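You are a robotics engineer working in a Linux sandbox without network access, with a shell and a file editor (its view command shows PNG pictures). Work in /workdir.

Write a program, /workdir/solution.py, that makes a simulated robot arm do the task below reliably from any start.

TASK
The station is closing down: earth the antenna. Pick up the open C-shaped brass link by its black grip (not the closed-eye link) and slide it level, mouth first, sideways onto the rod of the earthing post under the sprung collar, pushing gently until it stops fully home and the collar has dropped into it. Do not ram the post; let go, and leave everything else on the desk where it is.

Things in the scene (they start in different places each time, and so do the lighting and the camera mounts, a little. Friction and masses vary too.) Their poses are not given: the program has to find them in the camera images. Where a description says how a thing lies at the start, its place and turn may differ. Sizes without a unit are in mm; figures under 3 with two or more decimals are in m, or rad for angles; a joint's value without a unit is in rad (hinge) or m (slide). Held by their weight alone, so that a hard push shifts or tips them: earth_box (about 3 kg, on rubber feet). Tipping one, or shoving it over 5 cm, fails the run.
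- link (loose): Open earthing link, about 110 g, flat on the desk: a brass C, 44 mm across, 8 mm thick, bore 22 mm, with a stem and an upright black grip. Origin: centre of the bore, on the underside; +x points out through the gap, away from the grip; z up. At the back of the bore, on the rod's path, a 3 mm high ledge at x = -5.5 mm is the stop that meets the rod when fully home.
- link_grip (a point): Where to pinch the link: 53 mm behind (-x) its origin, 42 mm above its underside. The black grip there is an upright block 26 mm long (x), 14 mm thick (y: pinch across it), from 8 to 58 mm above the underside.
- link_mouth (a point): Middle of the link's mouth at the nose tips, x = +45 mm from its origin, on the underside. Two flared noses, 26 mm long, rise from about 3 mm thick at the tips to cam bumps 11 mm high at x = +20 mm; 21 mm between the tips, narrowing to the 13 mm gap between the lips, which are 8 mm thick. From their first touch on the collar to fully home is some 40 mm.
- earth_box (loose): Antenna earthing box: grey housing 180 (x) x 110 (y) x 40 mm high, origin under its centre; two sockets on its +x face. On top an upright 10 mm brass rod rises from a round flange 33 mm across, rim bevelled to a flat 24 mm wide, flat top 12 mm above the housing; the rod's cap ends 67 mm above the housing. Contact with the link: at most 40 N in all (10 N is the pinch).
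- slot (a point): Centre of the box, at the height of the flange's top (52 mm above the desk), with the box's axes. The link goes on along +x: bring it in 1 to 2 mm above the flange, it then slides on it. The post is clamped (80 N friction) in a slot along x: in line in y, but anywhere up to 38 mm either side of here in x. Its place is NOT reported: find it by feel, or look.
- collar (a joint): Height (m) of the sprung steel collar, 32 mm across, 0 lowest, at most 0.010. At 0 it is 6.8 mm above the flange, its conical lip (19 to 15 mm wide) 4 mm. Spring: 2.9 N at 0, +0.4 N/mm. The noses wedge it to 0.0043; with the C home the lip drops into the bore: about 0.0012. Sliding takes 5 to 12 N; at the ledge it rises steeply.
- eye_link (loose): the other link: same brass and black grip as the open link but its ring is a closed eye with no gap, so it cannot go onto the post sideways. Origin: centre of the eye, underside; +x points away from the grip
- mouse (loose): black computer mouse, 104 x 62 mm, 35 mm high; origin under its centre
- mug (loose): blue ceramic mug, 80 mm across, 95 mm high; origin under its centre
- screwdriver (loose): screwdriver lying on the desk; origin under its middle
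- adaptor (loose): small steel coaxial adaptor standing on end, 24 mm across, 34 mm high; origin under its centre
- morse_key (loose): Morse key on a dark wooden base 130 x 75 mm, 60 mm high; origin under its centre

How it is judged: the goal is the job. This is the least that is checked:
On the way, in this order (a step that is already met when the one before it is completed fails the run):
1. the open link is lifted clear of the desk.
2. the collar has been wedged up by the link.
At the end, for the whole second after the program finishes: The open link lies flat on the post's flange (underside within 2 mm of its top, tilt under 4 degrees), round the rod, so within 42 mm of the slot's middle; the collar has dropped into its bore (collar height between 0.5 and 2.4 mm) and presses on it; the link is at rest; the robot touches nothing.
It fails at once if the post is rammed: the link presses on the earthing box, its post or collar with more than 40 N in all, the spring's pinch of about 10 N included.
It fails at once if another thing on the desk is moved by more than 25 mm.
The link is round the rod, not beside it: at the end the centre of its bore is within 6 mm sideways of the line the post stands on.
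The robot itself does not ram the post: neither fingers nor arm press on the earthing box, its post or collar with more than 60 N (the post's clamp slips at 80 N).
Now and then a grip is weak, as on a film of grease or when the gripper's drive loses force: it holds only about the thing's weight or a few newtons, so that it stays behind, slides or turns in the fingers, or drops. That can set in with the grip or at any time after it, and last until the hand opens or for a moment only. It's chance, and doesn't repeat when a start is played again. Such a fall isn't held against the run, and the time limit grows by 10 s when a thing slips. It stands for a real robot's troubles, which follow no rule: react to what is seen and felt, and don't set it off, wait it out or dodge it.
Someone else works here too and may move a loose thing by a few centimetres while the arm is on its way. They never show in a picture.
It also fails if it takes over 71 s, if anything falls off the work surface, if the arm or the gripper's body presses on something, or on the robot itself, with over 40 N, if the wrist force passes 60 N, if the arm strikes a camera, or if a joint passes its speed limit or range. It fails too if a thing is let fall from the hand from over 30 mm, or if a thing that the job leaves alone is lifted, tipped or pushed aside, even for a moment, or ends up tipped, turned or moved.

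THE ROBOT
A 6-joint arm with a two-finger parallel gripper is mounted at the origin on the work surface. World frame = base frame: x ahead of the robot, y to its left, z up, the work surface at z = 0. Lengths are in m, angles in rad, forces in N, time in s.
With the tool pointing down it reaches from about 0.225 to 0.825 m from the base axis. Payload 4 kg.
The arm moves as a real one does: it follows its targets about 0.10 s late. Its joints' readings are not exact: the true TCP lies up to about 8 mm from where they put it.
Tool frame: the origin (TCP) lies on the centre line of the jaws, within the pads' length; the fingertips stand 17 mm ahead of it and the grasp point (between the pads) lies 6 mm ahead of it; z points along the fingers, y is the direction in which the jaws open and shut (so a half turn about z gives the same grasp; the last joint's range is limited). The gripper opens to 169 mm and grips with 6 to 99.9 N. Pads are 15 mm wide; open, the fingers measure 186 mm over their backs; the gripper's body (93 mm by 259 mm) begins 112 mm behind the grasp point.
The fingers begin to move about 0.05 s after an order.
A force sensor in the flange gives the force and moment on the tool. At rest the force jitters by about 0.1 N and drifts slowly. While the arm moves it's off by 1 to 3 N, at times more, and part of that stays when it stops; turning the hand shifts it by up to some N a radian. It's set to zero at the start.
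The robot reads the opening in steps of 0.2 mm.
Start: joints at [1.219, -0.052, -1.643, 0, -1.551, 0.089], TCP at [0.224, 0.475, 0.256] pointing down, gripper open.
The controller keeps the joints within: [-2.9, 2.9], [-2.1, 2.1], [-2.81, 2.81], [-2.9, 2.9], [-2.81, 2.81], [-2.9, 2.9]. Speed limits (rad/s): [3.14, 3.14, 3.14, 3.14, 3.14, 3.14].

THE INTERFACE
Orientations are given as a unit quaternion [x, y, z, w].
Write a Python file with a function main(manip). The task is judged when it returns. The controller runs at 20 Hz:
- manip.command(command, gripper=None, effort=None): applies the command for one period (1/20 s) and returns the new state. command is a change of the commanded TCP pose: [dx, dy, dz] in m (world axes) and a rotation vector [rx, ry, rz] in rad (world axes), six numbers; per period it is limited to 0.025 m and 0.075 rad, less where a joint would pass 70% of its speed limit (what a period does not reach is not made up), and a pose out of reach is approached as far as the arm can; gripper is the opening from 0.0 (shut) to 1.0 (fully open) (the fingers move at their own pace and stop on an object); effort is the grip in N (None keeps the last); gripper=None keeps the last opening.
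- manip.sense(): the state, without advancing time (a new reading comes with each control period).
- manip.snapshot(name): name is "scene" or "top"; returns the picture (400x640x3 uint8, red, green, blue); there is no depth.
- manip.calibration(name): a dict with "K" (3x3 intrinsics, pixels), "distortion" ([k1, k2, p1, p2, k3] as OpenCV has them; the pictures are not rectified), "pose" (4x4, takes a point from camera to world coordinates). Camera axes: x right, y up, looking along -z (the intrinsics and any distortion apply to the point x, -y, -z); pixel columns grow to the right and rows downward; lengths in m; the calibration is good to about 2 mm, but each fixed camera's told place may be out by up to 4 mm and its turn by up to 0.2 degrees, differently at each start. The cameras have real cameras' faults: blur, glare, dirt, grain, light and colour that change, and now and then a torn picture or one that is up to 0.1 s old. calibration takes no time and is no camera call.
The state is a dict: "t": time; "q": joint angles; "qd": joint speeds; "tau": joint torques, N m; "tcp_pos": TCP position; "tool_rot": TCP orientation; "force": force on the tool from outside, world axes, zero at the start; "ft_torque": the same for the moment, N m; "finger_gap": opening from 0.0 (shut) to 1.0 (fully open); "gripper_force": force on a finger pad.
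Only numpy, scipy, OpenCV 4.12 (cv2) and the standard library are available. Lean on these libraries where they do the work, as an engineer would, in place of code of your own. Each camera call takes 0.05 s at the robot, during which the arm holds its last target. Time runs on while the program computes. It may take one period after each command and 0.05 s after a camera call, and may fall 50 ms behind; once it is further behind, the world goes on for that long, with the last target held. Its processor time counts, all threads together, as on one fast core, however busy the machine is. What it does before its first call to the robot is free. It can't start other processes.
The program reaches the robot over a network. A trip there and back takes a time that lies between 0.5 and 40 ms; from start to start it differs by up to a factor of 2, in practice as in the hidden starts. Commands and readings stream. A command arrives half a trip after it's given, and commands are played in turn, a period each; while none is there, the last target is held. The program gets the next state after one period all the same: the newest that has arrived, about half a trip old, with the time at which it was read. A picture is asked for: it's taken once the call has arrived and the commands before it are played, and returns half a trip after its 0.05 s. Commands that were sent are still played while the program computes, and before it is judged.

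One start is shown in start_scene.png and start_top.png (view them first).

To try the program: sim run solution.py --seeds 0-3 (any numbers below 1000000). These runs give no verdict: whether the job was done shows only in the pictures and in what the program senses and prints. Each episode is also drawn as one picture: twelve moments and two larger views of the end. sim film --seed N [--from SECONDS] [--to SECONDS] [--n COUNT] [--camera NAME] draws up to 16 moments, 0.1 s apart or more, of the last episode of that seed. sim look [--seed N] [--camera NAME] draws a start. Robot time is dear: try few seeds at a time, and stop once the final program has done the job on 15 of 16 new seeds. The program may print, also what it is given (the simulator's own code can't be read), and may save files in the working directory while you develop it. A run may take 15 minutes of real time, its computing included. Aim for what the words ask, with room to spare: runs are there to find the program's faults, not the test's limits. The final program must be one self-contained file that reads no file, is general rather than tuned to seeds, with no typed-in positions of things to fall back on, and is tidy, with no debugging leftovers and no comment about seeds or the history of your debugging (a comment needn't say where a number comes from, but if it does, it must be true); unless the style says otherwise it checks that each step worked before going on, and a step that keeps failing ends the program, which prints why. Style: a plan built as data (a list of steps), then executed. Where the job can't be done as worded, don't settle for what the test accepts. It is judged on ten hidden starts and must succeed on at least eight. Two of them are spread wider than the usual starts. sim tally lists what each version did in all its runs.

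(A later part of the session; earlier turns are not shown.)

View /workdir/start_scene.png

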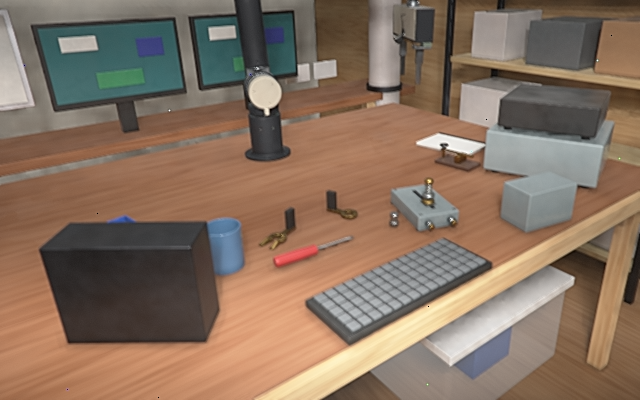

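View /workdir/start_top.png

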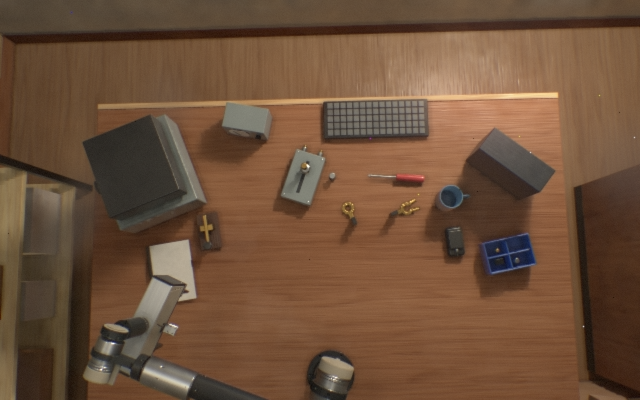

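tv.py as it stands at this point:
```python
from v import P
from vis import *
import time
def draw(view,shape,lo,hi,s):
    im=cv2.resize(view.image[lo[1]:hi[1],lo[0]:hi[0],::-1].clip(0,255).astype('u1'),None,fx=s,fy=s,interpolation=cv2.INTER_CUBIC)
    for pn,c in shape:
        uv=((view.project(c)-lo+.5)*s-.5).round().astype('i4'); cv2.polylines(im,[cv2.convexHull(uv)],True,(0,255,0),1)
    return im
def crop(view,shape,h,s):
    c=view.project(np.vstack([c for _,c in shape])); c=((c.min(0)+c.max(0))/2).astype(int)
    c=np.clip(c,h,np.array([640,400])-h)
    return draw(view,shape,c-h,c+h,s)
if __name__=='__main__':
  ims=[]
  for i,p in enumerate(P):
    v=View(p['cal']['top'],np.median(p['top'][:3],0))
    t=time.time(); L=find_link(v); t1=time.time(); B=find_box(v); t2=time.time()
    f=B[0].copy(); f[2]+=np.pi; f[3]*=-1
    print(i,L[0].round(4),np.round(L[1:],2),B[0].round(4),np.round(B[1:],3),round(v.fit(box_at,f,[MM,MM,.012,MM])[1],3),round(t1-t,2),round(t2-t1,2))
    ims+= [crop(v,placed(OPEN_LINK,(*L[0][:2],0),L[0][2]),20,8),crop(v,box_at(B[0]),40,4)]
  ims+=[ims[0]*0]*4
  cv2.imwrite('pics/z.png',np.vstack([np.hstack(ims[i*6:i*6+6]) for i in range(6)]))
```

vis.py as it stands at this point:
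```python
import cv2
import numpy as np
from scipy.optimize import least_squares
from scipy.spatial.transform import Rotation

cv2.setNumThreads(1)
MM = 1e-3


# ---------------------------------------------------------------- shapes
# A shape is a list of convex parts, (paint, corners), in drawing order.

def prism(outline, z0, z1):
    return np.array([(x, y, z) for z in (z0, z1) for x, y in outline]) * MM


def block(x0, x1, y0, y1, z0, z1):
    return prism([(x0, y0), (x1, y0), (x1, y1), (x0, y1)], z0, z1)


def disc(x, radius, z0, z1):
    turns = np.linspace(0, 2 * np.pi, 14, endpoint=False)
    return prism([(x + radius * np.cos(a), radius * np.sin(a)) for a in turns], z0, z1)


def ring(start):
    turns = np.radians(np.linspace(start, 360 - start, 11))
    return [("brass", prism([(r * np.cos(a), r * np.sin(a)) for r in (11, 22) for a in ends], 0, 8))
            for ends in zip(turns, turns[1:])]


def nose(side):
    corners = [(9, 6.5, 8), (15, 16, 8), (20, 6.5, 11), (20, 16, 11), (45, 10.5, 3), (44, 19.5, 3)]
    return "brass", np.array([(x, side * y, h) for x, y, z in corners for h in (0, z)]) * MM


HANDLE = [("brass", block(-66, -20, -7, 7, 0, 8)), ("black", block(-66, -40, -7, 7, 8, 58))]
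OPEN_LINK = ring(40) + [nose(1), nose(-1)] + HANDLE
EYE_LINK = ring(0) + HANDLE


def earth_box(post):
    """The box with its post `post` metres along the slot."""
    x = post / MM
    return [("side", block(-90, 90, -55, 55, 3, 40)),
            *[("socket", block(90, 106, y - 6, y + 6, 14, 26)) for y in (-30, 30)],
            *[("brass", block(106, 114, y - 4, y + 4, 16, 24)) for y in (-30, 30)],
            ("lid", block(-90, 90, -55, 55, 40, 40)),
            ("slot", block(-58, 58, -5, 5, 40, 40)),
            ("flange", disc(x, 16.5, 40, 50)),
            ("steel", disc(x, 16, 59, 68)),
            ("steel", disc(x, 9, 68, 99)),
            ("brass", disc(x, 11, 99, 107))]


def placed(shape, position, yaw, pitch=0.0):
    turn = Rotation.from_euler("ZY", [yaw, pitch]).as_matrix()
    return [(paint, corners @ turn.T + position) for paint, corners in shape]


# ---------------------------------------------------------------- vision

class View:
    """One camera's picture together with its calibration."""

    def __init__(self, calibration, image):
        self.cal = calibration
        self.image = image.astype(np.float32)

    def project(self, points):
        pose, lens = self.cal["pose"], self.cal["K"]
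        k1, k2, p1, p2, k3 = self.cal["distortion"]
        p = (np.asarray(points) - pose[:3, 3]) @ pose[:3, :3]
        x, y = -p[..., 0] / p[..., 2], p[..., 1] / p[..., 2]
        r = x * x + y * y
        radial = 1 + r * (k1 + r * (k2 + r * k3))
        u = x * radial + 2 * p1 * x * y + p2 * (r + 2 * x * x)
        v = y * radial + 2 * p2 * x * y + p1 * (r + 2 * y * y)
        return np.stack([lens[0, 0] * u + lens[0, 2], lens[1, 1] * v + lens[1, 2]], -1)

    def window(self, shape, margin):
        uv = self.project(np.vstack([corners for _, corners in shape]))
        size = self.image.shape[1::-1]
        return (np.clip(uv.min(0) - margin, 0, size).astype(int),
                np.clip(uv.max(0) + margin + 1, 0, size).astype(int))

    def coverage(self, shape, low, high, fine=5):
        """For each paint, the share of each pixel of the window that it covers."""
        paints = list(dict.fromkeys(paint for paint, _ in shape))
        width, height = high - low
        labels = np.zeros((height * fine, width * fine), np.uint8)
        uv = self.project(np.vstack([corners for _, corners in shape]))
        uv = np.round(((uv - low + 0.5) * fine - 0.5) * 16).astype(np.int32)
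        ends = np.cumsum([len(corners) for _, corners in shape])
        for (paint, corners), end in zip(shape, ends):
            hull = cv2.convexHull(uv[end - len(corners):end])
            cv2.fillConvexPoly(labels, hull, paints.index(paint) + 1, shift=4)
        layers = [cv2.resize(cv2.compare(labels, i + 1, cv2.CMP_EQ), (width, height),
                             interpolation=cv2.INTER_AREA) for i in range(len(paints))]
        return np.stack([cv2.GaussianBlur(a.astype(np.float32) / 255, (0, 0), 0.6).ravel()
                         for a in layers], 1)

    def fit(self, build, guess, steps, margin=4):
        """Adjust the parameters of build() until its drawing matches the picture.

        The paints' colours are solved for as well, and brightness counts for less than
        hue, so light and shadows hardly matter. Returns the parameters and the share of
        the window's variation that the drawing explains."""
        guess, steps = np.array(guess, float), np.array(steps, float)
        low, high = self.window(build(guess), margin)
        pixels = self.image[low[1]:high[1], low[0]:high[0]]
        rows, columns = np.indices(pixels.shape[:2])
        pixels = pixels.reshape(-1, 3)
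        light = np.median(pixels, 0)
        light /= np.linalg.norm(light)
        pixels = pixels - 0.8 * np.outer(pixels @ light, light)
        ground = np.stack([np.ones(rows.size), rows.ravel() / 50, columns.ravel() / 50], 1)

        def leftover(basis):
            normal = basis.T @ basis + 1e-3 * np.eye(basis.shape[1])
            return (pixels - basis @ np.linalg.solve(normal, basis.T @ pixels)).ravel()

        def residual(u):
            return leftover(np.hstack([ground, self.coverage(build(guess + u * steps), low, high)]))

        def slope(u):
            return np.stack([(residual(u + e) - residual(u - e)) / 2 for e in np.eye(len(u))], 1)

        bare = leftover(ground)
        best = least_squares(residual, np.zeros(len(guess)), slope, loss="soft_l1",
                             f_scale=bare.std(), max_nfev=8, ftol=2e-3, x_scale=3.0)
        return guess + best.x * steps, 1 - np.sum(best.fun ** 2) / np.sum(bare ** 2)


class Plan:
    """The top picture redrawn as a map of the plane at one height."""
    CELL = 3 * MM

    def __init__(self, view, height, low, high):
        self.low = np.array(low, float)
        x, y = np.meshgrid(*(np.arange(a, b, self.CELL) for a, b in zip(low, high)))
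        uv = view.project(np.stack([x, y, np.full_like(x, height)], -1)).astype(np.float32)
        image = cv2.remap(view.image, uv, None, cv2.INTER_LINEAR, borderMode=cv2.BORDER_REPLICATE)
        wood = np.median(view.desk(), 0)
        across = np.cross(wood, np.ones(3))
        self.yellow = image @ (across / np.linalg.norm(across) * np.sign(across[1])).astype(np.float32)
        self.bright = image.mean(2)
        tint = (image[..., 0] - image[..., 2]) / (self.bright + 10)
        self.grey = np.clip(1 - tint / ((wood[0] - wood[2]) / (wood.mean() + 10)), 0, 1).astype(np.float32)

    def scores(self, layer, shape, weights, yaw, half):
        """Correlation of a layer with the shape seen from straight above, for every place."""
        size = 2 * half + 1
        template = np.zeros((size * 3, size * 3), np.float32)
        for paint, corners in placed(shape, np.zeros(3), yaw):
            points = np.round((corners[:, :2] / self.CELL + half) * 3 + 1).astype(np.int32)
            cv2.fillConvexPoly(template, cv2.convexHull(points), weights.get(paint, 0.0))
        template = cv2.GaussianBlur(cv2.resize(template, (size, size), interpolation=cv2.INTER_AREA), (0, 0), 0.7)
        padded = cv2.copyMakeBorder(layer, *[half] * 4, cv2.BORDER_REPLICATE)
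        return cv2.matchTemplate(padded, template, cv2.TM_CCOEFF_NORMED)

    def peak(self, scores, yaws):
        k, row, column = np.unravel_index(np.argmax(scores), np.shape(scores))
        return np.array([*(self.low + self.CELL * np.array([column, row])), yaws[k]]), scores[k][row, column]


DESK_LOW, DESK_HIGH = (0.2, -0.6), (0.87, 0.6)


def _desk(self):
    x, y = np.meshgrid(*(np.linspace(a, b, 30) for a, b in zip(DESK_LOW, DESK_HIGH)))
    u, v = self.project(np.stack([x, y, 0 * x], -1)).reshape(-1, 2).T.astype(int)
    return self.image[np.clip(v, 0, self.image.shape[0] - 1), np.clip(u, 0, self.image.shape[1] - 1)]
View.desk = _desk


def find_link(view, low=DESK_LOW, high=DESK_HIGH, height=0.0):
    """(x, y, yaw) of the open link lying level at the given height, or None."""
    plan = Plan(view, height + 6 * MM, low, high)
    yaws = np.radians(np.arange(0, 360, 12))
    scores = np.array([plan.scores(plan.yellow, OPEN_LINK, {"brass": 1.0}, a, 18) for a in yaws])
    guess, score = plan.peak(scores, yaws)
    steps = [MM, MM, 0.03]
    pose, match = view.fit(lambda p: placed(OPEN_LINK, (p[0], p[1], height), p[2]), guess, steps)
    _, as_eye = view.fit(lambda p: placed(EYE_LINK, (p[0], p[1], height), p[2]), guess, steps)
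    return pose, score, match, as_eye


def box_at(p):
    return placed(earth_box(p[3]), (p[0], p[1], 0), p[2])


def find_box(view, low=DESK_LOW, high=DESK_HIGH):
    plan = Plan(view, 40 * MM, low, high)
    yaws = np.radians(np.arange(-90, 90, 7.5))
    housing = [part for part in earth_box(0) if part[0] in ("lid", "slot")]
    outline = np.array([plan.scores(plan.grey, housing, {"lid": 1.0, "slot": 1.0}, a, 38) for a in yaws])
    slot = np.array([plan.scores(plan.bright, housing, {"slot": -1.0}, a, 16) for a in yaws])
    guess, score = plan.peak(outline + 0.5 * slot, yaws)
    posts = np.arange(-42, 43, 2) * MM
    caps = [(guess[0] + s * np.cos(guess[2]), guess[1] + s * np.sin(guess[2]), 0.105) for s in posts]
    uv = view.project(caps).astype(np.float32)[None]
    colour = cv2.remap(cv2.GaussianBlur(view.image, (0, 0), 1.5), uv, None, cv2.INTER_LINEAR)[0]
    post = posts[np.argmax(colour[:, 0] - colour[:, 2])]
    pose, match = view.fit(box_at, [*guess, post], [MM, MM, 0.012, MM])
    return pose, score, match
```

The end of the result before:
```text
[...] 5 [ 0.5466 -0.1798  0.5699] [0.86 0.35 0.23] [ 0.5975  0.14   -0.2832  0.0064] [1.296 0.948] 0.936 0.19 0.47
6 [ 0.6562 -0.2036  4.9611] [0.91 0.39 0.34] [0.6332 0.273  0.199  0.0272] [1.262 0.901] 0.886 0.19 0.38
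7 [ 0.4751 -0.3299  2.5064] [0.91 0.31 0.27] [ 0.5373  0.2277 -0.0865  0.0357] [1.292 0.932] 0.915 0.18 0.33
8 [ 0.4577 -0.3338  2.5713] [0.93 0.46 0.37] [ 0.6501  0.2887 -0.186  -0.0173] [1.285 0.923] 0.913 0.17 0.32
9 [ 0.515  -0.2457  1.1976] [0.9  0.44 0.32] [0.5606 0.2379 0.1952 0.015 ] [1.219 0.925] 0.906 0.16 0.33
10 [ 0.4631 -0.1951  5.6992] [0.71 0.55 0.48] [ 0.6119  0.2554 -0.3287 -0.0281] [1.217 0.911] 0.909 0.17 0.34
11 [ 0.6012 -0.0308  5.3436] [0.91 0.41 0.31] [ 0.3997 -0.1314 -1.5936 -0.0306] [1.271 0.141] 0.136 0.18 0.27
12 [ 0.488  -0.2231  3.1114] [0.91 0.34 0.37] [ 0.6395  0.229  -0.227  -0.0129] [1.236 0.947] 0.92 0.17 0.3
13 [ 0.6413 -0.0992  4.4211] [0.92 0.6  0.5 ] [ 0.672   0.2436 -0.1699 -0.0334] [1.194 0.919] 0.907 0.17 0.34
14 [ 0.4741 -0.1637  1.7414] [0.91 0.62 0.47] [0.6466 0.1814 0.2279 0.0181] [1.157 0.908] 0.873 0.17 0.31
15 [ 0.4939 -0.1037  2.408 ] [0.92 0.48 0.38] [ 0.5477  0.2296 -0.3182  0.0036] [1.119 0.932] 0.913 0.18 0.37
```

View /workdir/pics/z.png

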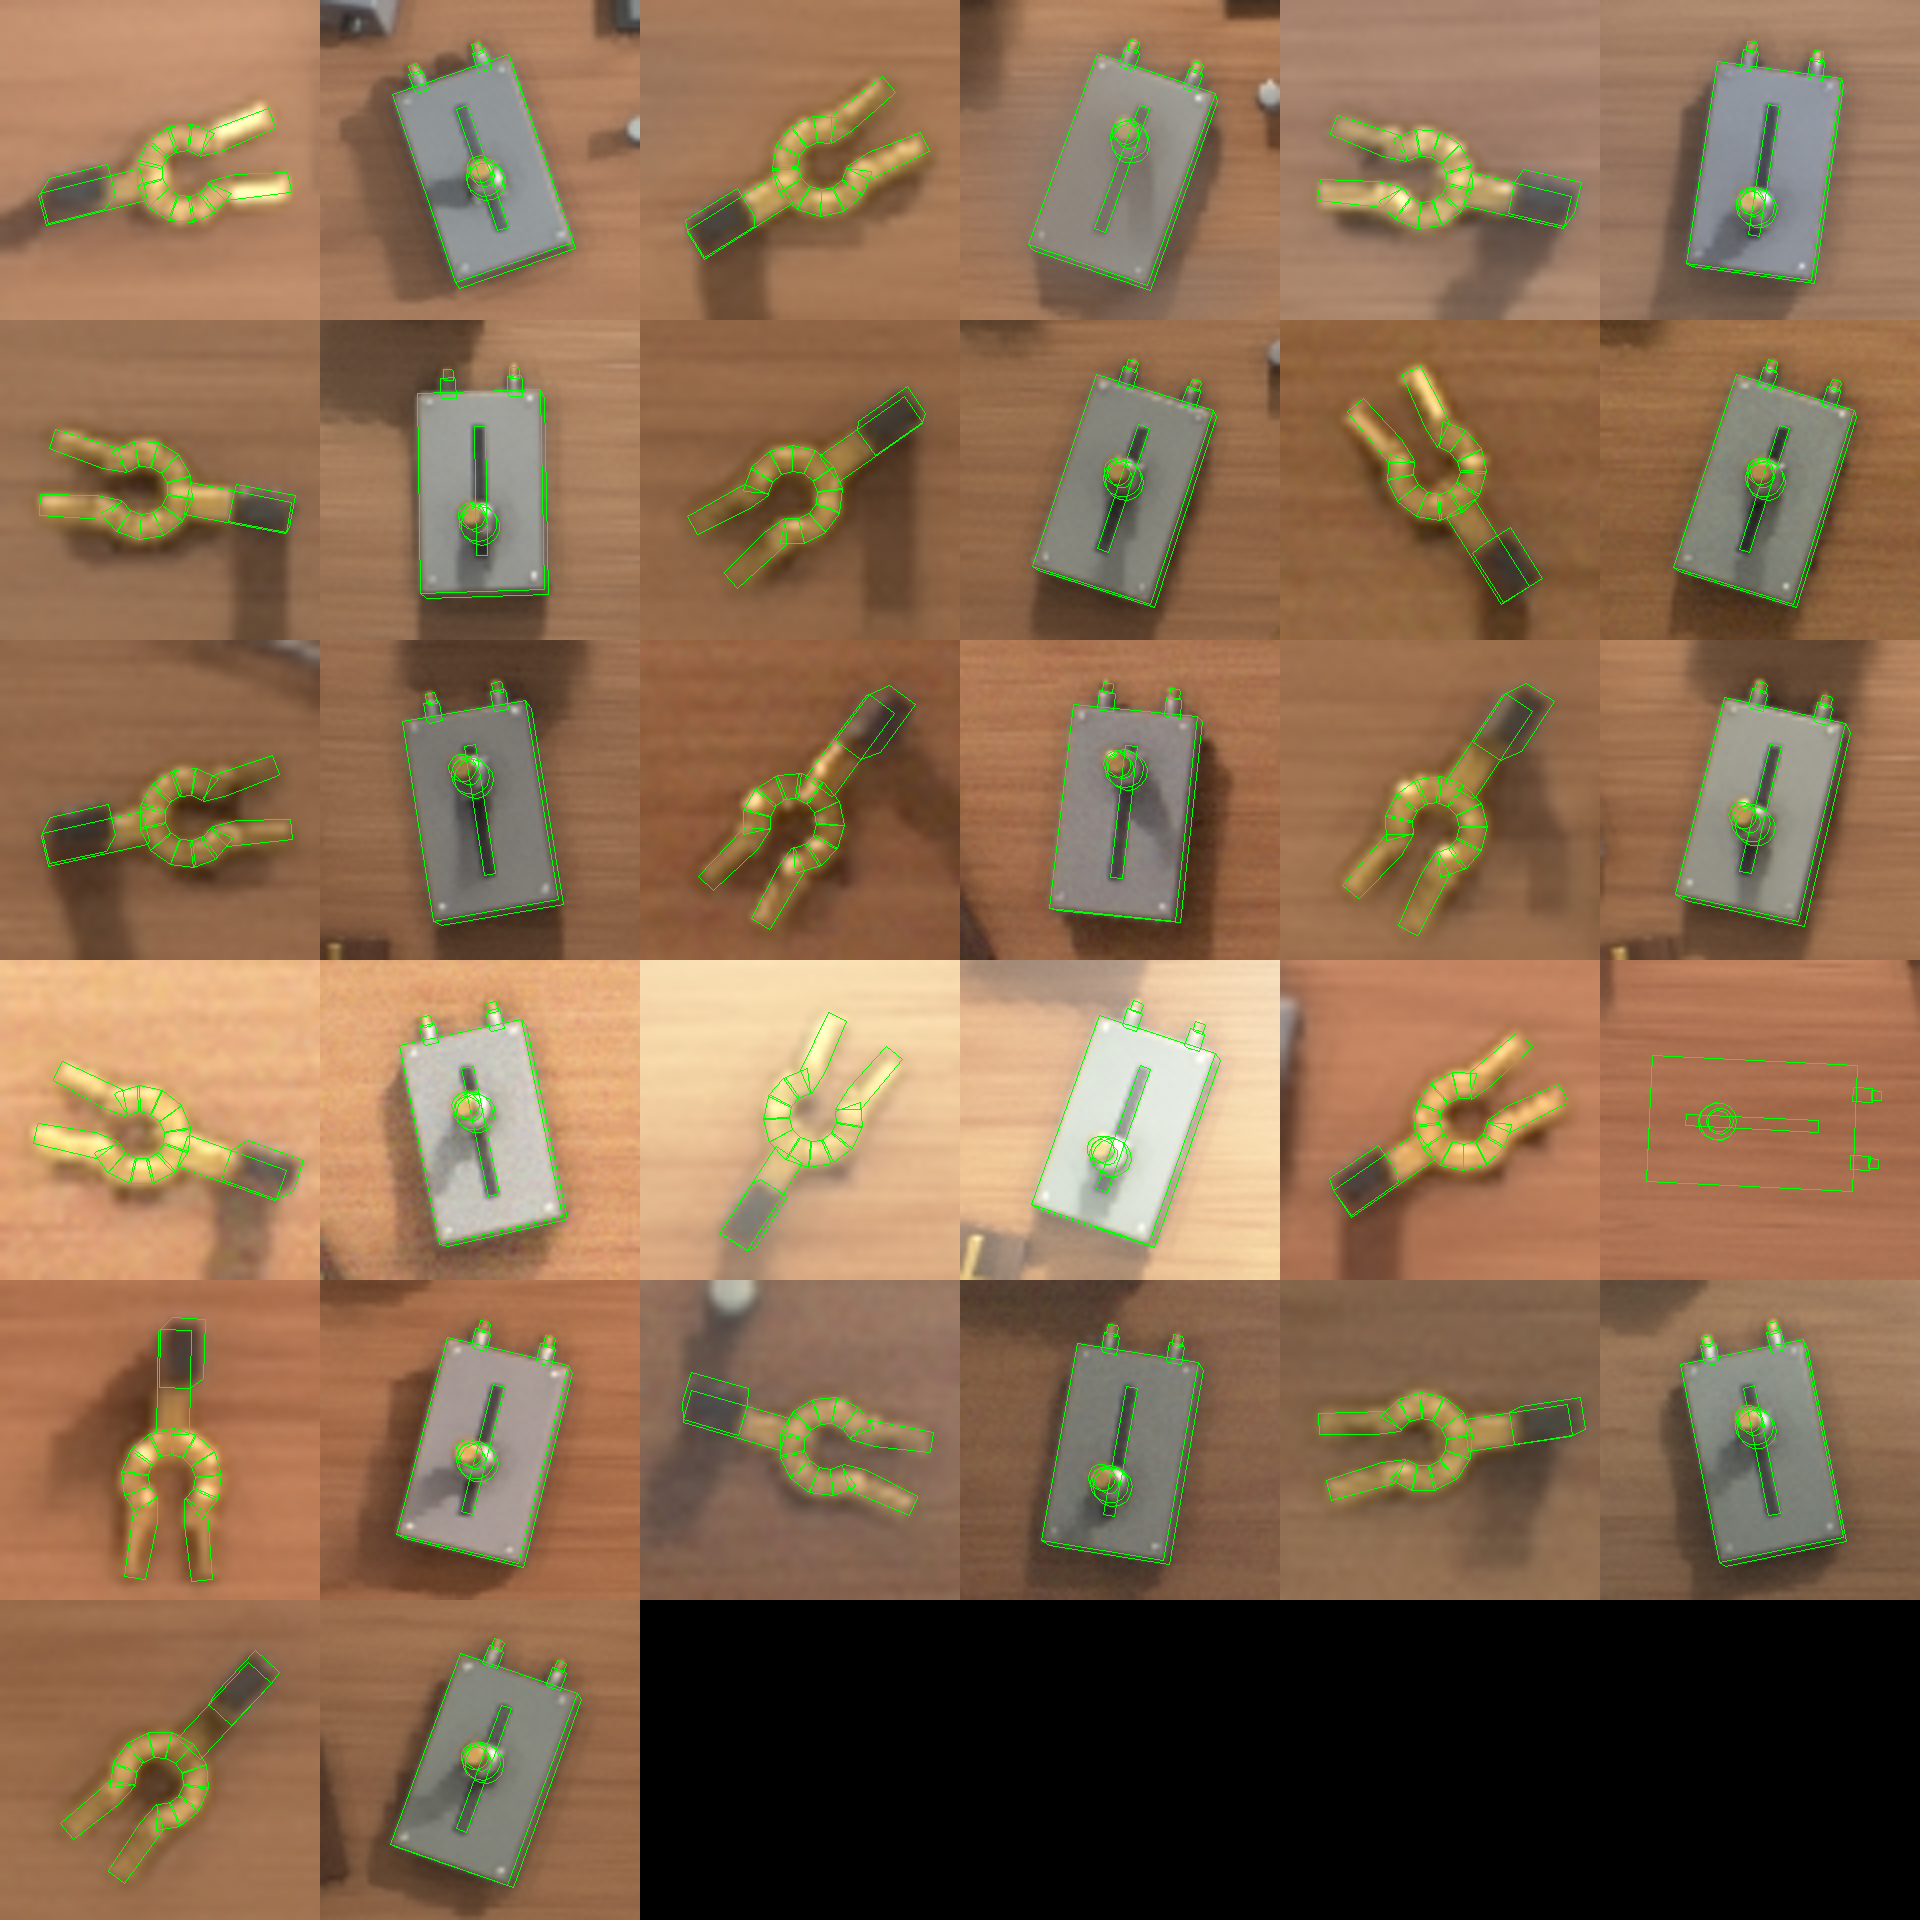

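```bash
cd /workdir; python3 - <<'E'
s=open('vis.py').read()
s=s.replace('''        light = np.median(pixels, 0)
        light /= np.linalg.norm(light)
        pixels = pixels - 0.8 * np.outer(pixels @ light, light)
''','')
s=s.replace('''        bare = leftover(ground)
''','''        noise = np.cov(residual(np.zeros(len(guess))).reshape(-1, 3).T) + 0.5 * np.eye(3)
        pixels = pixels @ np.linalg.cholesky(np.linalg.inv(noise))
        bare = leftover(ground)
''').replace("f_scale=bare.std()","f_scale=1.5")
s=s.replace('''        return cv2.matchTemplate(padded, template, cv2.TM_CCOEFF_NORMED)
''','''        template -= template.mean()
        spread = cv2.blur(padded ** 2, (size, size)) - cv2.blur(padded, (size, size)) ** 2
        spread = np.sqrt(np.maximum(spread[half:-half, half:-half], 0) + floor ** 2)
        return cv2.matchTemplate(padded, template, cv2.TM_CCORR) / (spread * size * np.linalg.norm(template))
''').replace("yaw, half):","yaw, half, floor):").replace("a, 18)","a, 18, 1.0)").replace("a, 38)","a, 38, 0.1)").replace("a, 16)","a, 16, 4.0)")
open('vis.py','w').write(s)
E
OMP_NUM_THREADS=1 OPENBLAS_NUM_THREADS=1 python3 tv.py
cat vis.py > ex.py; cat >> ex.py <<'E'
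import pickle,time
def down(yaw): return Rotation.from_euler('ZX',[yaw,np.pi])
def main(m):
    log=[];shots=[];cal={n:m.calibration(n) for n in('scene','top')}
    def view(n): return View(cal[n],np.median([m.snapshot(n) for _ in range(3)],0))
    s=m.sense(); st={'p':s['tcp_pos'].copy(),'r':Rotation.from_quat(s['tool_rot'])}
    def step(p,r,**k):
        s=m.command(np.r_[p-st['p'],(r*st['r'].inv()).as_rotvec()],**k); st['p']=np.array(p);st['r']=r
        log.append((st['p'],s)); return s
    def wait(n,**k):
        for _ in range(n): s=step(st['p'],st['r'],**k)
        return s
    def move(p,yaw,v=.3,**k):
        p0,r0=st['p'],st['r']; p=np.array(p); rv=(down(yaw)*r0.inv()).as_rotvec()
        n=int(max(np.linalg.norm(p-p0)/v,np.linalg.norm(rv)/.9,.4)*20)
        for i in range(1,n+1):
            u=i/n;u=u*u*(3-2*u); step(p0+(p-p0)*u,Rotation.from_rotvec(rv*u)*r0,**k)
        s=wait(6); print('%.1f'%s['t'],'err',((s['tcp_pos']-p)*1e3).round(2),(Rotation.from_quat(s['tool_rot'])*down(yaw).inv()).as_rotvec().round(4),'F',s['force'].round(2),s['ft_torque'].round(3),'q',s['q'].round(2))
    def shot(tag): shots.append((tag,m.sense(),{n:view(n).image.astype('u1') for n in cal}))
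    def touch(d,lim,v=.01):
        f0=np.mean([wait(1)['force'] for _ in range(3)],0); d=np.array(d,float)
        for i in range(int(lim/v*20)):
            s=step(st['p']+d*v/20,st['r'])
            if -(s['force']-f0)@d>4: break
        print('touch',s['tcp_pos'].round(4),st['p'].round(4),(s['force']-f0).round(1)); 
        for i in range(4): s=wait(1); print('   ',s['tcp_pos'].round(4),(s['force']-f0).round(1),s['ft_torque'].round(2))
        return s['tcp_pos']
    shot('start');v=view('top');L=find_link(v)[0];B=find_box(v)[0];print(L,B)
    ly=(L[2]+np.pi)%(2*np.pi)-np.pi
    g=L[:2]-.053*np.array([np.cos(ly),np.sin(ly)])
    ax=np.array([np.cos(B[2]),np.sin(B[2])]);ay=np.array([-ax[1],ax[0]]);post=B[:2]+B[3]*ax
    move([*post,.14],B[2],gripper=0.0); shot('post')
    move([*(post+.036*ay),.085],B[2]); move([*(post+.036*ay),.074],B[2]); a=touch([*-ay,0],.03); move([*(post+.036*ay),.14],B[2])
    move([*(post-.036*ay),.14],B[2]);move([*(post-.036*ay),.074],B[2]); b=touch([*ay,0],.03);move([*(post-.036*ay),.074],B[2]);
    print('post y off',((a+b)[:2]/2-post)@ay*1e3,'width',(a-b)[:2]@ay*1e3)
    z=touch([0,0,-1],.03); shot('lid'); move([*(post-.036*ay),.14],B[2])
    move([*(post-.04*ax),.14],B[2]);move([*(post-.04*ax),.074],B[2]); c=touch([*ax,0],.03);print('post x off',((c[:2]-post)@ax*1e3+23.5));move([*(post-.04*ax),.14],B[2])
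    move([*(g-[.13,0]),.12],ly,gripper=.27); shot('standoff')
    move([*g,.10],ly); shot('hover')
    move([*g,.048],ly); shot('around'); s=wait(16,gripper=0.0,effort=70); print(s['finger_gap']*169,s['gripper_force'],s['force']);shot('closed')
    move([*g,.13],ly); shot('lifted')
    move([*(post-.125*ax),.13],B[2]); shot('pre')
    move([*(post-.125*ax),.10],B[2]); z=touch([0,0,-1],.03); shot('linklid')
    move([*(post-.125*ax),z[2]+.0135],B[2]); shot('level')
    pickle.dump(dict(cal=cal,log=log,shots=shots,L=L,B=B),open('d/e_%d.pkl'%(time.time()*1000),'wb'))
E
sim run ex.py --seeds 2-3
```

```text
0 [ 0.5812 -0.2515  4.9365] [0.84 0.69 0.49] [ 0.6955  0.1354  0.3123 -0.0151] [1.099 0.902] 0.909 0.21 0.27
1 [ 0.5473 -0.0845  5.2513] [0.93 0.83 0.56] [ 0.6732  0.0943 -0.3337  0.0235] [1.077 0.795] 0.768 0.11 0.24
2 [ 0.5793 -0.1115  1.3289] [0.89 0.73 0.53] [ 0.589   0.1524 -0.1509 -0.0343] [1.212 0.909] 0.877 0.13 0.21
3 [ 0.4781 -0.015   1.4033] [0.91 0.81 0.58] [ 0.669   0.2014  0.0548 -0.0314] [1.257 0.868] 0.895 0.1 0.18
4 [ 0.4658 -0.0296  2.2127] [0.9  0.78 0.59] [ 0.5838  0.1537 -0.2892  0.0072] [1.261 0.93 ] 0.916 0.1 0.2
5 [ 0.5456 -0.18    0.589 ] [0.83 0.6  0.49] [ 0.5976  0.1401 -0.2827  0.007 ] [1.264 0.915] 0.907 0.1 0.2
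6 [ 0.6567 -0.2038  4.9318] [0.88 0.74 0.58] [0.6332 0.2735 0.198  0.0279] [1.23  0.834] 0.879 0.1 0.23
7 [ 0.4747 -0.3299  2.5038] [0.88 0.64 0.5 ] [ 0.5374  0.2278 -0.0867  0.0362] [1.258 0.891] 0.881 0.1 0.22
8 [ 0.4581 -0.3333  2.5716] [0.92 0.75 0.56] [ 0.6505  0.289  -0.1815 -0.0156] [1.252 0.887] 0.899 0.12 0.25
9 [ 0.5148 -0.2456  1.2107] [0.89 0.65 0.43] [0.5604 0.2383 0.1941 0.0157] [1.188 0.835] 0.858 0.1 0.19
10 [ 0.4637 -0.1956  5.6912] [0.7  0.71 0.52] [ 0.612   0.2556 -0.3301 -0.0275] [1.184 0.859] 0.887 0.11 0.22
11 [ 0.6009 -0.0309  5.3236] [0.9  0.74 0.43] [ 0.575   0.1169 -0.2438  0.0009] [1.224 0.939] 0.898 0.1 0.2
12 [ 0.4885 -0.2229  3.1067] [0.89 0.69 0.56] [ 0.6395  0.2294 -0.2254 -0.0125] [1.202 0.915] 0.885 0.11 0.19
13 [ 0.6407 -0.0992  4.4157] [0.89 0.66 0.46] [ 0.6719  0.244  -0.164  -0.0324] [1.159 0.831] 0.863 0.09 0.22
14 [ 0.4737 -0.1631  1.7343] [0.89 0.74 0.52] [0.6471 0.1819 0.2258 0.0176] [1.128 0.881] 0.855 0.12 0.28
15 [ 0.4939 -0.1035  2.4126] [0.89 0.78 0.55] [ 0.5475  0.2303 -0.3174  0.0053] [1.088 0.901] 0.896 0.15 0.31
seed 2: stopped at 3.56 s: the force at the wrist passed 60 N (3.56 s, 0.23 s of it while the program computed)
  peaks (forces smoothed over 0.04 s; joint_speed as a share of its limit): {'wrist_N': 61.14, 'joint_speed': 0.28}
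  printed:
    [ 0.54559119 -0.17995754  0.58896679] [ 0.59760169  0.14010598 -0.28265428  0.00704735]
    2.8 err [ 0.97 -0.52  1.55] [-0.0032  0.0003 -0.0014] F [-1.59 -1.15  0.5 ] [-0.01  -0.021 -0.016] q [ 0.3   0.22 -1.57 -0.   -1.36  0.59]
seed 3: stopped at 3.51 s: the force at the wrist passed 60 N (3.51 s, 0.15 s of it while the program computed)
  peaks (forces smoothed over 0.04 s; joint_speed as a share of its limit): {'wrist_N': 63.52, 'joint_speed': 0.25}; upsets: ['link was moved 25 mm at 2.1 s']
  printed:
    [ 0.47806822 -0.014987    1.4032926 ] [ 0.66898311  0.20143132  0.05478634 -0.03141391]
    2.8 err [ 1.09 -0.58  1.62] [-0.0029 -0.0011 -0.0016] F [-0.63 -1.7  -1.07] [-0.027  0.009 -0.013] q [ 0.37  0.33 -1.43 -0.   -1.38  0.32]
seed 2 drawn, picture: /workdir/pics/film_46_2.png
seed 3 drawn, picture: /workdir/pics/film_46_3.png
2 run
```

```bash
cd /workdir; sed -i 's/move(\[\*(post+.036\*ay),.085\],B\[2\])/move([*(post+.036*ay),.14],B[2])/; s/^    move(\[\*(g-\[.13,0\]),.12\],ly,gripper=.27); shot(.standoff.)/    L=find_link(view("top"))[0];print(L);ly=(L[2]+np.pi)%(2*np.pi)-np.pi;g=L[:2]-.053*np.array([np.cos(ly),np.sin(ly)])\n    move([*(g-[.13,0]),.14],ly,gripper=.27); shot("standoff")/' ex.py; sim run ex.py --seeds 2-3
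```

```text
seed 2: ran (33.08 s, 0.39 s of it while the program computed)
  peaks (forces smoothed over 0.04 s; joint_speed as a share of its limit): {'wrist_N': 20.18, 'joint_speed': 0.62}; upsets: ['link was moved 19 mm at 19.3 s']
  printed:
    [ 0.54559119 -0.17995754  0.58896679] [ 0.59760169  0.14010598 -0.28265428  0.00704735]
    2.9 err [ 0.97 -0.52  1.55] [-0.0032  0.0003 -0.0014] F [-1.71 -0.91  0.06] [-0.013 -0.025 -0.009] q [ 0.3   0.22 -1.57 -0.   -1.36  0.59]
    4.0 err [1.07 1.27 1.21] [-0.0036 -0.0002  0.0032] F [-1.69 -1.25  0.39] [-0.002 -0.019 -0.016] q [ 0.35  0.26 -1.52 -0.   -1.36  0.63]
    4.7 err [ 2.   -0.41  1.84] [-0.0034 -0.0005 -0.0003] F [-1.21 -1.08  0.99] [-0.017 -0.016 -0.016] q [ 0.35  0.3  -1.59 -0.   -1.25  0.63]
    touch [0.6129 0.1627 0.0754] [0.6109 0.1607 0.074 ] [ 0.3  4.6 -0.9]
        [0.6129 0.1626 0.0754] [ 0.7  5.8 -1. ] [ 1.31 -0.42 -0.05]
        [0.6128 0.1626 0.0755] [ 1.1  6.2 -1.4] [ 1.44 -0.49 -0.05]
        [0.6128 0.1626 0.0755] [ 1.2  6.  -1.6] [ 1.43 -0.5  -0.05]
        [0.6128 0.1626 0.0755] [ 1.4  5.9 -1.5] [ 1.43 -0.5  -0.04]
    7.0 err [ 0.39 -0.44  0.52] [-0.0037  0.0014  0.0014] F [-1.62 -1.    0.17] [-0.015 -0.028 -0.018] q [ 0.35  0.26 -1.52 -0.   -1.36  0.63]
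    7.7 err [ 2.56 -1.08  1.68] [-0.0038 -0.0024 -0.0015] F [-0.04 -1.27 -1.58] [ 0.064 -0.226 -0.019] q [ 0.25  0.18 -1.61 -0.   -1.35  0.53]
    8.4 err [1.37 0.05 1.95] [-0.003  -0.0009  0.0005] F [-1.62 -1.19  0.07] [ 0.008 -0.023 -0.021] q [ 0.25  0.22 -1.69 -0.   -1.23  0.53]
    touch [0.5991 0.1155 0.0753] [0.5989 0.1194 0.074 ] [-1.7 -4.5  0.3]
        [0.5992 0.1156 0.0753] [-2.8 -4.6  0.1] [-1.01  0.59 -0.01]
        [0.5993 0.1156 0.0753] [-3.2 -5.8  0.7] [-1.32  0.74  0.03]
        [0.5993 0.1157 0.0753] [-3.6 -6.1  1.1] [-1.44  0.74  0.03]
        [0.5993 0.1157 0.0753] [-3.5 -6.2  1.1] [-1.44  0.74  0.03]
    11.1 err [1.72 0.29 1.29] [-0.0014 -0.0004 -0.0013] F [-1.44 -1.58  0.18] [-0.006 -0.019 -0.01 ] q [ 0.25  0.22 -1.69 -0.   -1.23  0.53]
    post y off 1.4085244809743884 width 48.83224241806748
    touch [0.5956 0.1033 0.0623] [0.5943 0.1036 0.0595] [-0.2 -0.4  4. ]
        [0.5956 0.1033 0.0623] [-0.4 -0.   5.4] [ 0.01  0.04 -0.02]
        [0.5956 0.1033 0.0623] [-0.6 -0.3  6.4] [ 0.01  0.03 -0.01]
        [0.5956 0.1033 0.0623] [-0.7 -0.3  6.2] [ 0.02  0.03 -0.02]
        [0.5956 0.1033 0.0623] [-0.7 -0.2  6.3] [ 0.02  0.04 -0.01]
    14.0 err [ 0.02  0.93 -1.11] [-0.0051  0.0035  0.0031] F [-1.53 -1.37 -1.05] [ 0.013 -0.021 -0.017] q [ 0.25  0.18 -1.62 -0.   -1.35  0.53]
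    14.7 err [0.94 1.45 1.59] [-0.0022  0.0001  0.0019] F [-1.43 -0.78  0.15] [-0.005 -0.011 -0.019] q [ 0.34  0.13 -1.66 -0.   -1.35  0.62]
    15.4 err [ 1.44 -0.68  1.89] [-0.0031 -0.0006 -0.0008] F [-1.07 -0.83  0.38] [-0.012 -0.013 -0.009] q [ 0.34  0.18 -1.74 -0.   -1.23  0.62]
    touch [0.581  0.1448 0.0752] [0.5828 0.1444 0.074 ] [-5.7  2.4  1.2]
        [0.5811 0.1448 0.0752] [-7.3  2.6  2.3] [ 0.73  1.56 -0.03]
        [0.5811 0.1448 0.0752] [-7.6  2.2  2.5] [ 0.75  1.68 -0.02]
        [0.5811 0.1448 0.0751] [-7.5  2.5  2.3] [ 0.73  1.69 -0.02]
        [0.5811 0.1448 0.0752] [-7.5  2.3  2.1] [ 0.72  1.7  -0.04]
    post x off -0.6674686952489068
    18.2 err [ 2.47 -0.64  1.07] [-0.0038 -0.0013 -0.0001] F [-0.24 -0.55  0.96] [ 0.023 -0.107 -0.012] q [ 0.34  0.14 -1.66 -0.   -1.34  0.62]
    [ 0.54616863 -0.1801102   0.57314164]
    20.2 err [ 1.55 -0.8   2.26] [-0.0035 -0.0044 -0.0003] F [-1.36 -0.36 -0.43] [ 0.005  0.028 -0.025] q [-0.4  -0.27 -2.05 -0.   -1.36 -0.97]
    21.3 err [0.67 1.79 0.1 ] [-0.0006 -0.0005  0.0021] F [-0.81 -0.79 -0.19] [-0.017 -0.014 -0.012] q [-0.3   0.06 -1.83 -0.   -1.26 -0.88]
    22.5 err [ 1.79 -1.08  1.98] [-0.0032 -0.0039 -0.0008] F [-0.52 -1.69  0.37] [-0.02  -0.    -0.023] q [-0.31  0.1  -1.87 -0.   -1.16 -0.88]
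    14.684048970901348 66.00990395651024 [-2.07193064 -2.90588261  2.23396744]
    24.8 err [ 0.74  2.13 -1.12] [-0.0011  0.0014  0.0052] F [-0.48 -1.32 -1.43] [-0.028  0.035 -0.018] q [-0.3   0.04 -1.79 -0.   -1.32 -0.88]
    26.7 err [ 1.08 -0.66  2.05] [-0.0026 -0.0001 -0.001 ] F [-2.27 -3.03 -1.39] [ 0.054  0.02  -0.011] q [ 0.43 -0.03 -1.86 -0.   -1.32  0.72]
    27.9 err [-2.48 -2.38  1.95] [-0.0092  0.0101 -0.0075] F [-11.66  -2.96   8.  ] [-0.973  2.029 -0.652] q [ 0.43 -0.01 -1.89 -0.   -1.28  0.73]
    touch [0.4824 0.1722 0.0834] [0.4843 0.173  0.0795] [-1.8  0.7  5.1]
        [0.4823 0.1722 0.0833] [-2.5  0.8  7.1] [-0.39  2.39 -0.47]
        [0.4823 0.1722 0.0833] [-2.9  1.2  7.9] [-0.39  2.49 -0.47]
        [0.4823 0.1722 0.0833] [-2.9  1.2  7.8] [-0.39  2.52 -0.47]
        [0.4823 0.1722 0.0833] [-2.9  1.2  7.7] [-0.38  2.53 -0.47]
    31.4 err [ 0.58 -0.19  0.38] [-0.0047  0.0019  0.0008] F [-1.79 -0.99 -1.95] [ 0.061  0.146 -0.021] q [ 0.44 -0.01 -1.9  -0.   -1.26  0.72]
seed 3: ran (32.98 s, 0.23 s of it while the program computed)
  peaks (forces smoothed over 0.04 s; joint_speed as a share of its limit): {'wrist_N': 9.12, 'joint_speed': 0.59}; upsets: ['link was moved 25 mm at 2.2 s']
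  printed:
    [ 0.47806822 -0.014987    1.4032926 ] [ 0.66898311  0.20143132  0.05478634 -0.03141391]
    2.9 err [ 1.09 -0.58  1.62] [-0.0029 -0.0011 -0.0016] F [-0.03 -1.92 -0.93] [-0.033  0.009 -0.015] q [ 0.37  0.33 -1.43 -0.   -1.38  0.32]
    4.0 err [0.86 1.39 1.26] [-0.0034 -0.0013  0.0033] F [ 0.22 -0.64 -0.82] [-0.013  0.003 -0.001] q [ 0.43  0.36 -1.4  -0.   -1.39  0.37]
    4.7 err [ 1.93 -0.31  1.69] [-0.0032 -0.0014 -0.0003] F [-0.02 -1.47 -0.2 ] [-0.027 -0.005 -0.012] q [ 0.42  0.4  -1.47 -0.   -1.27  0.37]
    touch [0.6372 0.2289 0.0752] [0.6361 0.2267 0.074 ] [ 1.   4.9 -1.2]
        [0.6372 0.2288 0.0753] [ 1.   5.9 -1.3] [ 1.44  0.06 -0.02]
        [0.6372 0.2288 0.0753] [ 1.6  6.1 -1.6] [ 1.52  0.06 -0.02]
        [0.6372 0.2288 0.0753] [ 1.5  6.1 -1.7] [ 1.52  0.05 -0.01]
        [0.6372 0.2288 0.0753] [ 1.4  6.  -1.8] [ 1.51  0.04 -0.02]
    6.6 err [ 0.87 -1.37  0.67] [-0.0039 -0.0002  0.0001] F [ 0.58 -0.93  0.23] [-0.027 -0.004 -0.005] q [ 0.42  0.36 -1.4  -0.   -1.39  0.37]
    7.3 err [ 2.43 -0.91  1.61] [-0.0034 -0.003  -0.002 ] F [ 0.09 -1.6  -1.45] [-0.022 -0.036 -0.017] q [ 0.32  0.31 -1.45 -0.   -1.37  0.27]
    8.0 err [1.29 0.18 2.13] [-0.0028 -0.0021  0.0004] F [ 0.32 -1.74 -0.49] [-0.033 -0.012 -0.015] q [ 0.32  0.35 -1.53 -0.   -1.26  0.27]
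    touch [0.6398 0.1799 0.0755] [0.6384 0.1847 0.074 ] [ 1.2 -4.8 -1.1]
        [0.6398 0.18   0.0755] [ 1.5 -7.2 -1.2] [-1.79 -0.52 -0.01]
        [0.6399 0.1801 0.0754] [ 0.8 -7.6 -1. ] [-1.96 -0.38 -0.02]
        [0.6399 0.1801 0.0754] [ 0.7 -7.9 -0.6] [-1.98 -0.34 -0.01]
        [0.6399 0.1801 0.0754] [ 0.7 -7.7 -0.7] [-1.98 -0.33 -0.  ]
    11.2 err [1.4  0.36 1.2 ] [-0.0015 -0.0007 -0.001 ] F [ 0.43 -1.31 -1.21] [-0.029  0.003 -0.006] q [ 0.32  0.36 -1.53 -0.   -1.26  0.27]
    post y off 4.663361062862582 width 48.80453596697208
    touch [0.6409 0.1633 0.0627] [0.6396 0.1638 0.0595] [-0.3 -0.1  5.3]
        [0.6409 0.1633 0.0627] [-0.3  0.   6.9] [-0.01  0.05 -0.01]
        [0.6409 0.1633 0.0627] [-0.5 -0.1  7.4] [-0.02  0.06 -0.02]
        [0.6409 0.1633 0.0627] [-0.4  0.1  7.5] [-0.02  0.12 -0.01]
        [0.6409 0.1633 0.0627] [-0.9 -0.   7.3] [-0.03  0.13 -0.01]
    14.1 err [-0.01  0.64 -1.32] [-0.0054  0.0023  0.0027] F [-0.4  -0.81 -1.19] [-0.023  0.004 -0.007] q [ 0.32  0.32 -1.45 -0.   -1.37  0.27]
    14.8 err [1.69 1.5  1.71] [-0.0012 -0.0031  0.0023] F [ 0.6  -1.58 -1.53] [ 0.012 -0.11  -0.02 ] q [ 0.4   0.24 -1.54 -0.   -1.36  0.34]
    15.5 err [ 1.45 -0.38  1.93] [-0.0028 -0.0019 -0.0002] F [ 0.35 -1.71 -0.89] [-0.035 -0.001 -0.013] q [ 0.39  0.28 -1.62 -0.   -1.24  0.34]
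    touch [0.6179 0.1981 0.0752] [0.6196 0.1987 0.074 ] [-4.6  0.7  2.7]
        [0.618  0.1981 0.0752] [-6.5  0.8  3.4] [0.01 1.62 0.02]
        [0.618  0.1981 0.0752] [-7.   0.8  4.2] [0.03 1.79 0.01]
        [0.618  0.1981 0.0751] [-7.3  0.6  4.2] [0.   1.81 0.02]
        [0.6181 0.1981 0.0752] [-7.3  0.6  4.4] [0.01 1.81 0.02]
    post x off 3.877306352802808
    18.7 err [ 2.62 -0.25  1.4 ] [-0.003  -0.0032  0.0002] F [ 0.48 -1.   -1.4 ] [-0.032  0.02  -0.018] q [ 0.39  0.24 -1.54 -0.   -1.36  0.34]
    [0.46493552 0.00642321 1.40369116]
    20.7 err [ 1.39 -0.55  2.22] [-0.0002 -0.005  -0.0002] F [-0.33 -0.46 -1.07] [-0.033  0.012 -0.006] q [ 0.   -0.56 -2.24 -0.   -1.45 -1.4 ]
    21.9 err [-0.46  0.26 -0.05] [ 0.0005  0.0002 -0.0001] F [ 0.3   0.39 -0.07] [-0.021 -0.013  0.008] q [ 0.   -0.16 -2.03  0.   -1.27 -1.4 ]
    23.0 err [ 2.18 -0.32  2.19] [ 0.0005 -0.0056 -0.0004] F [ 0.25  0.46 -0.5 ] [-0.033  0.005 -0.002] q [ 0.   -0.11 -2.08  0.   -1.16 -1.4 ]
    13.688520227111423 69.90452170372009 [0.14998517 0.71445906 0.11118562]
    25.3 err [-0.04  0.05 -0.7 ] [-0.0003  0.0003  0.0006] F [-0.49 -0.25 -2.4 ] [-0.083  0.009  0.001] q [ 0.   -0.18 -1.99 -0.   -1.33 -1.4 ]
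    27.5 err [ 1.1  -0.54  1.96] [-0.0028 -0.0011 -0.0011] F [-0.6  -1.87 -2.8 ] [-0.028  0.055 -0.017] q [ 0.45  0.05 -1.77 -0.   -1.32  0.39]
    28.6 err [ 1.58 -0.21  1.39] [-0.0035 -0.0013  0.0002] F [ 0.48 -1.06 -2.2 ] [-0.019  0.035 -0.008] q [ 0.45  0.07 -1.81 -0.   -1.26  0.39]
    touch [0.5138 0.1924 0.0911] [0.5128 0.1929 0.088 ] [-0.4 -0.2  5.4]
        [0.5138 0.1924 0.0908] [-0.9 -0.3  6.8] [ 0.01 -0.06 -0.01]
        [0.5137 0.1924 0.0907] [-2.  -0.3  8.5] [-0.03  0.24 -0.01]
        [0.5137 0.1923 0.0906] [-2.4 -0.7  9. ] [-0.06  0.26 -0.01]
        [0.5137 0.1923 0.0906] [-2.3 -0.7  9.1] [-0.06  0.28 -0.01]
    31.3 err [ 1.3  -0.34  0.59] [-0.0037 -0.0009  0.0004] F [ 0.42 -1.55 -2.83] [-0.032  0.046 -0.009] q [ 0.45  0.07 -1.81 -0.   -1.27  0.39]
seed 2 drawn, picture: /workdir/pics/film_48_2.png
seed 3 drawn, picture: /workdir/pics/film_48_3.png
2 run
```

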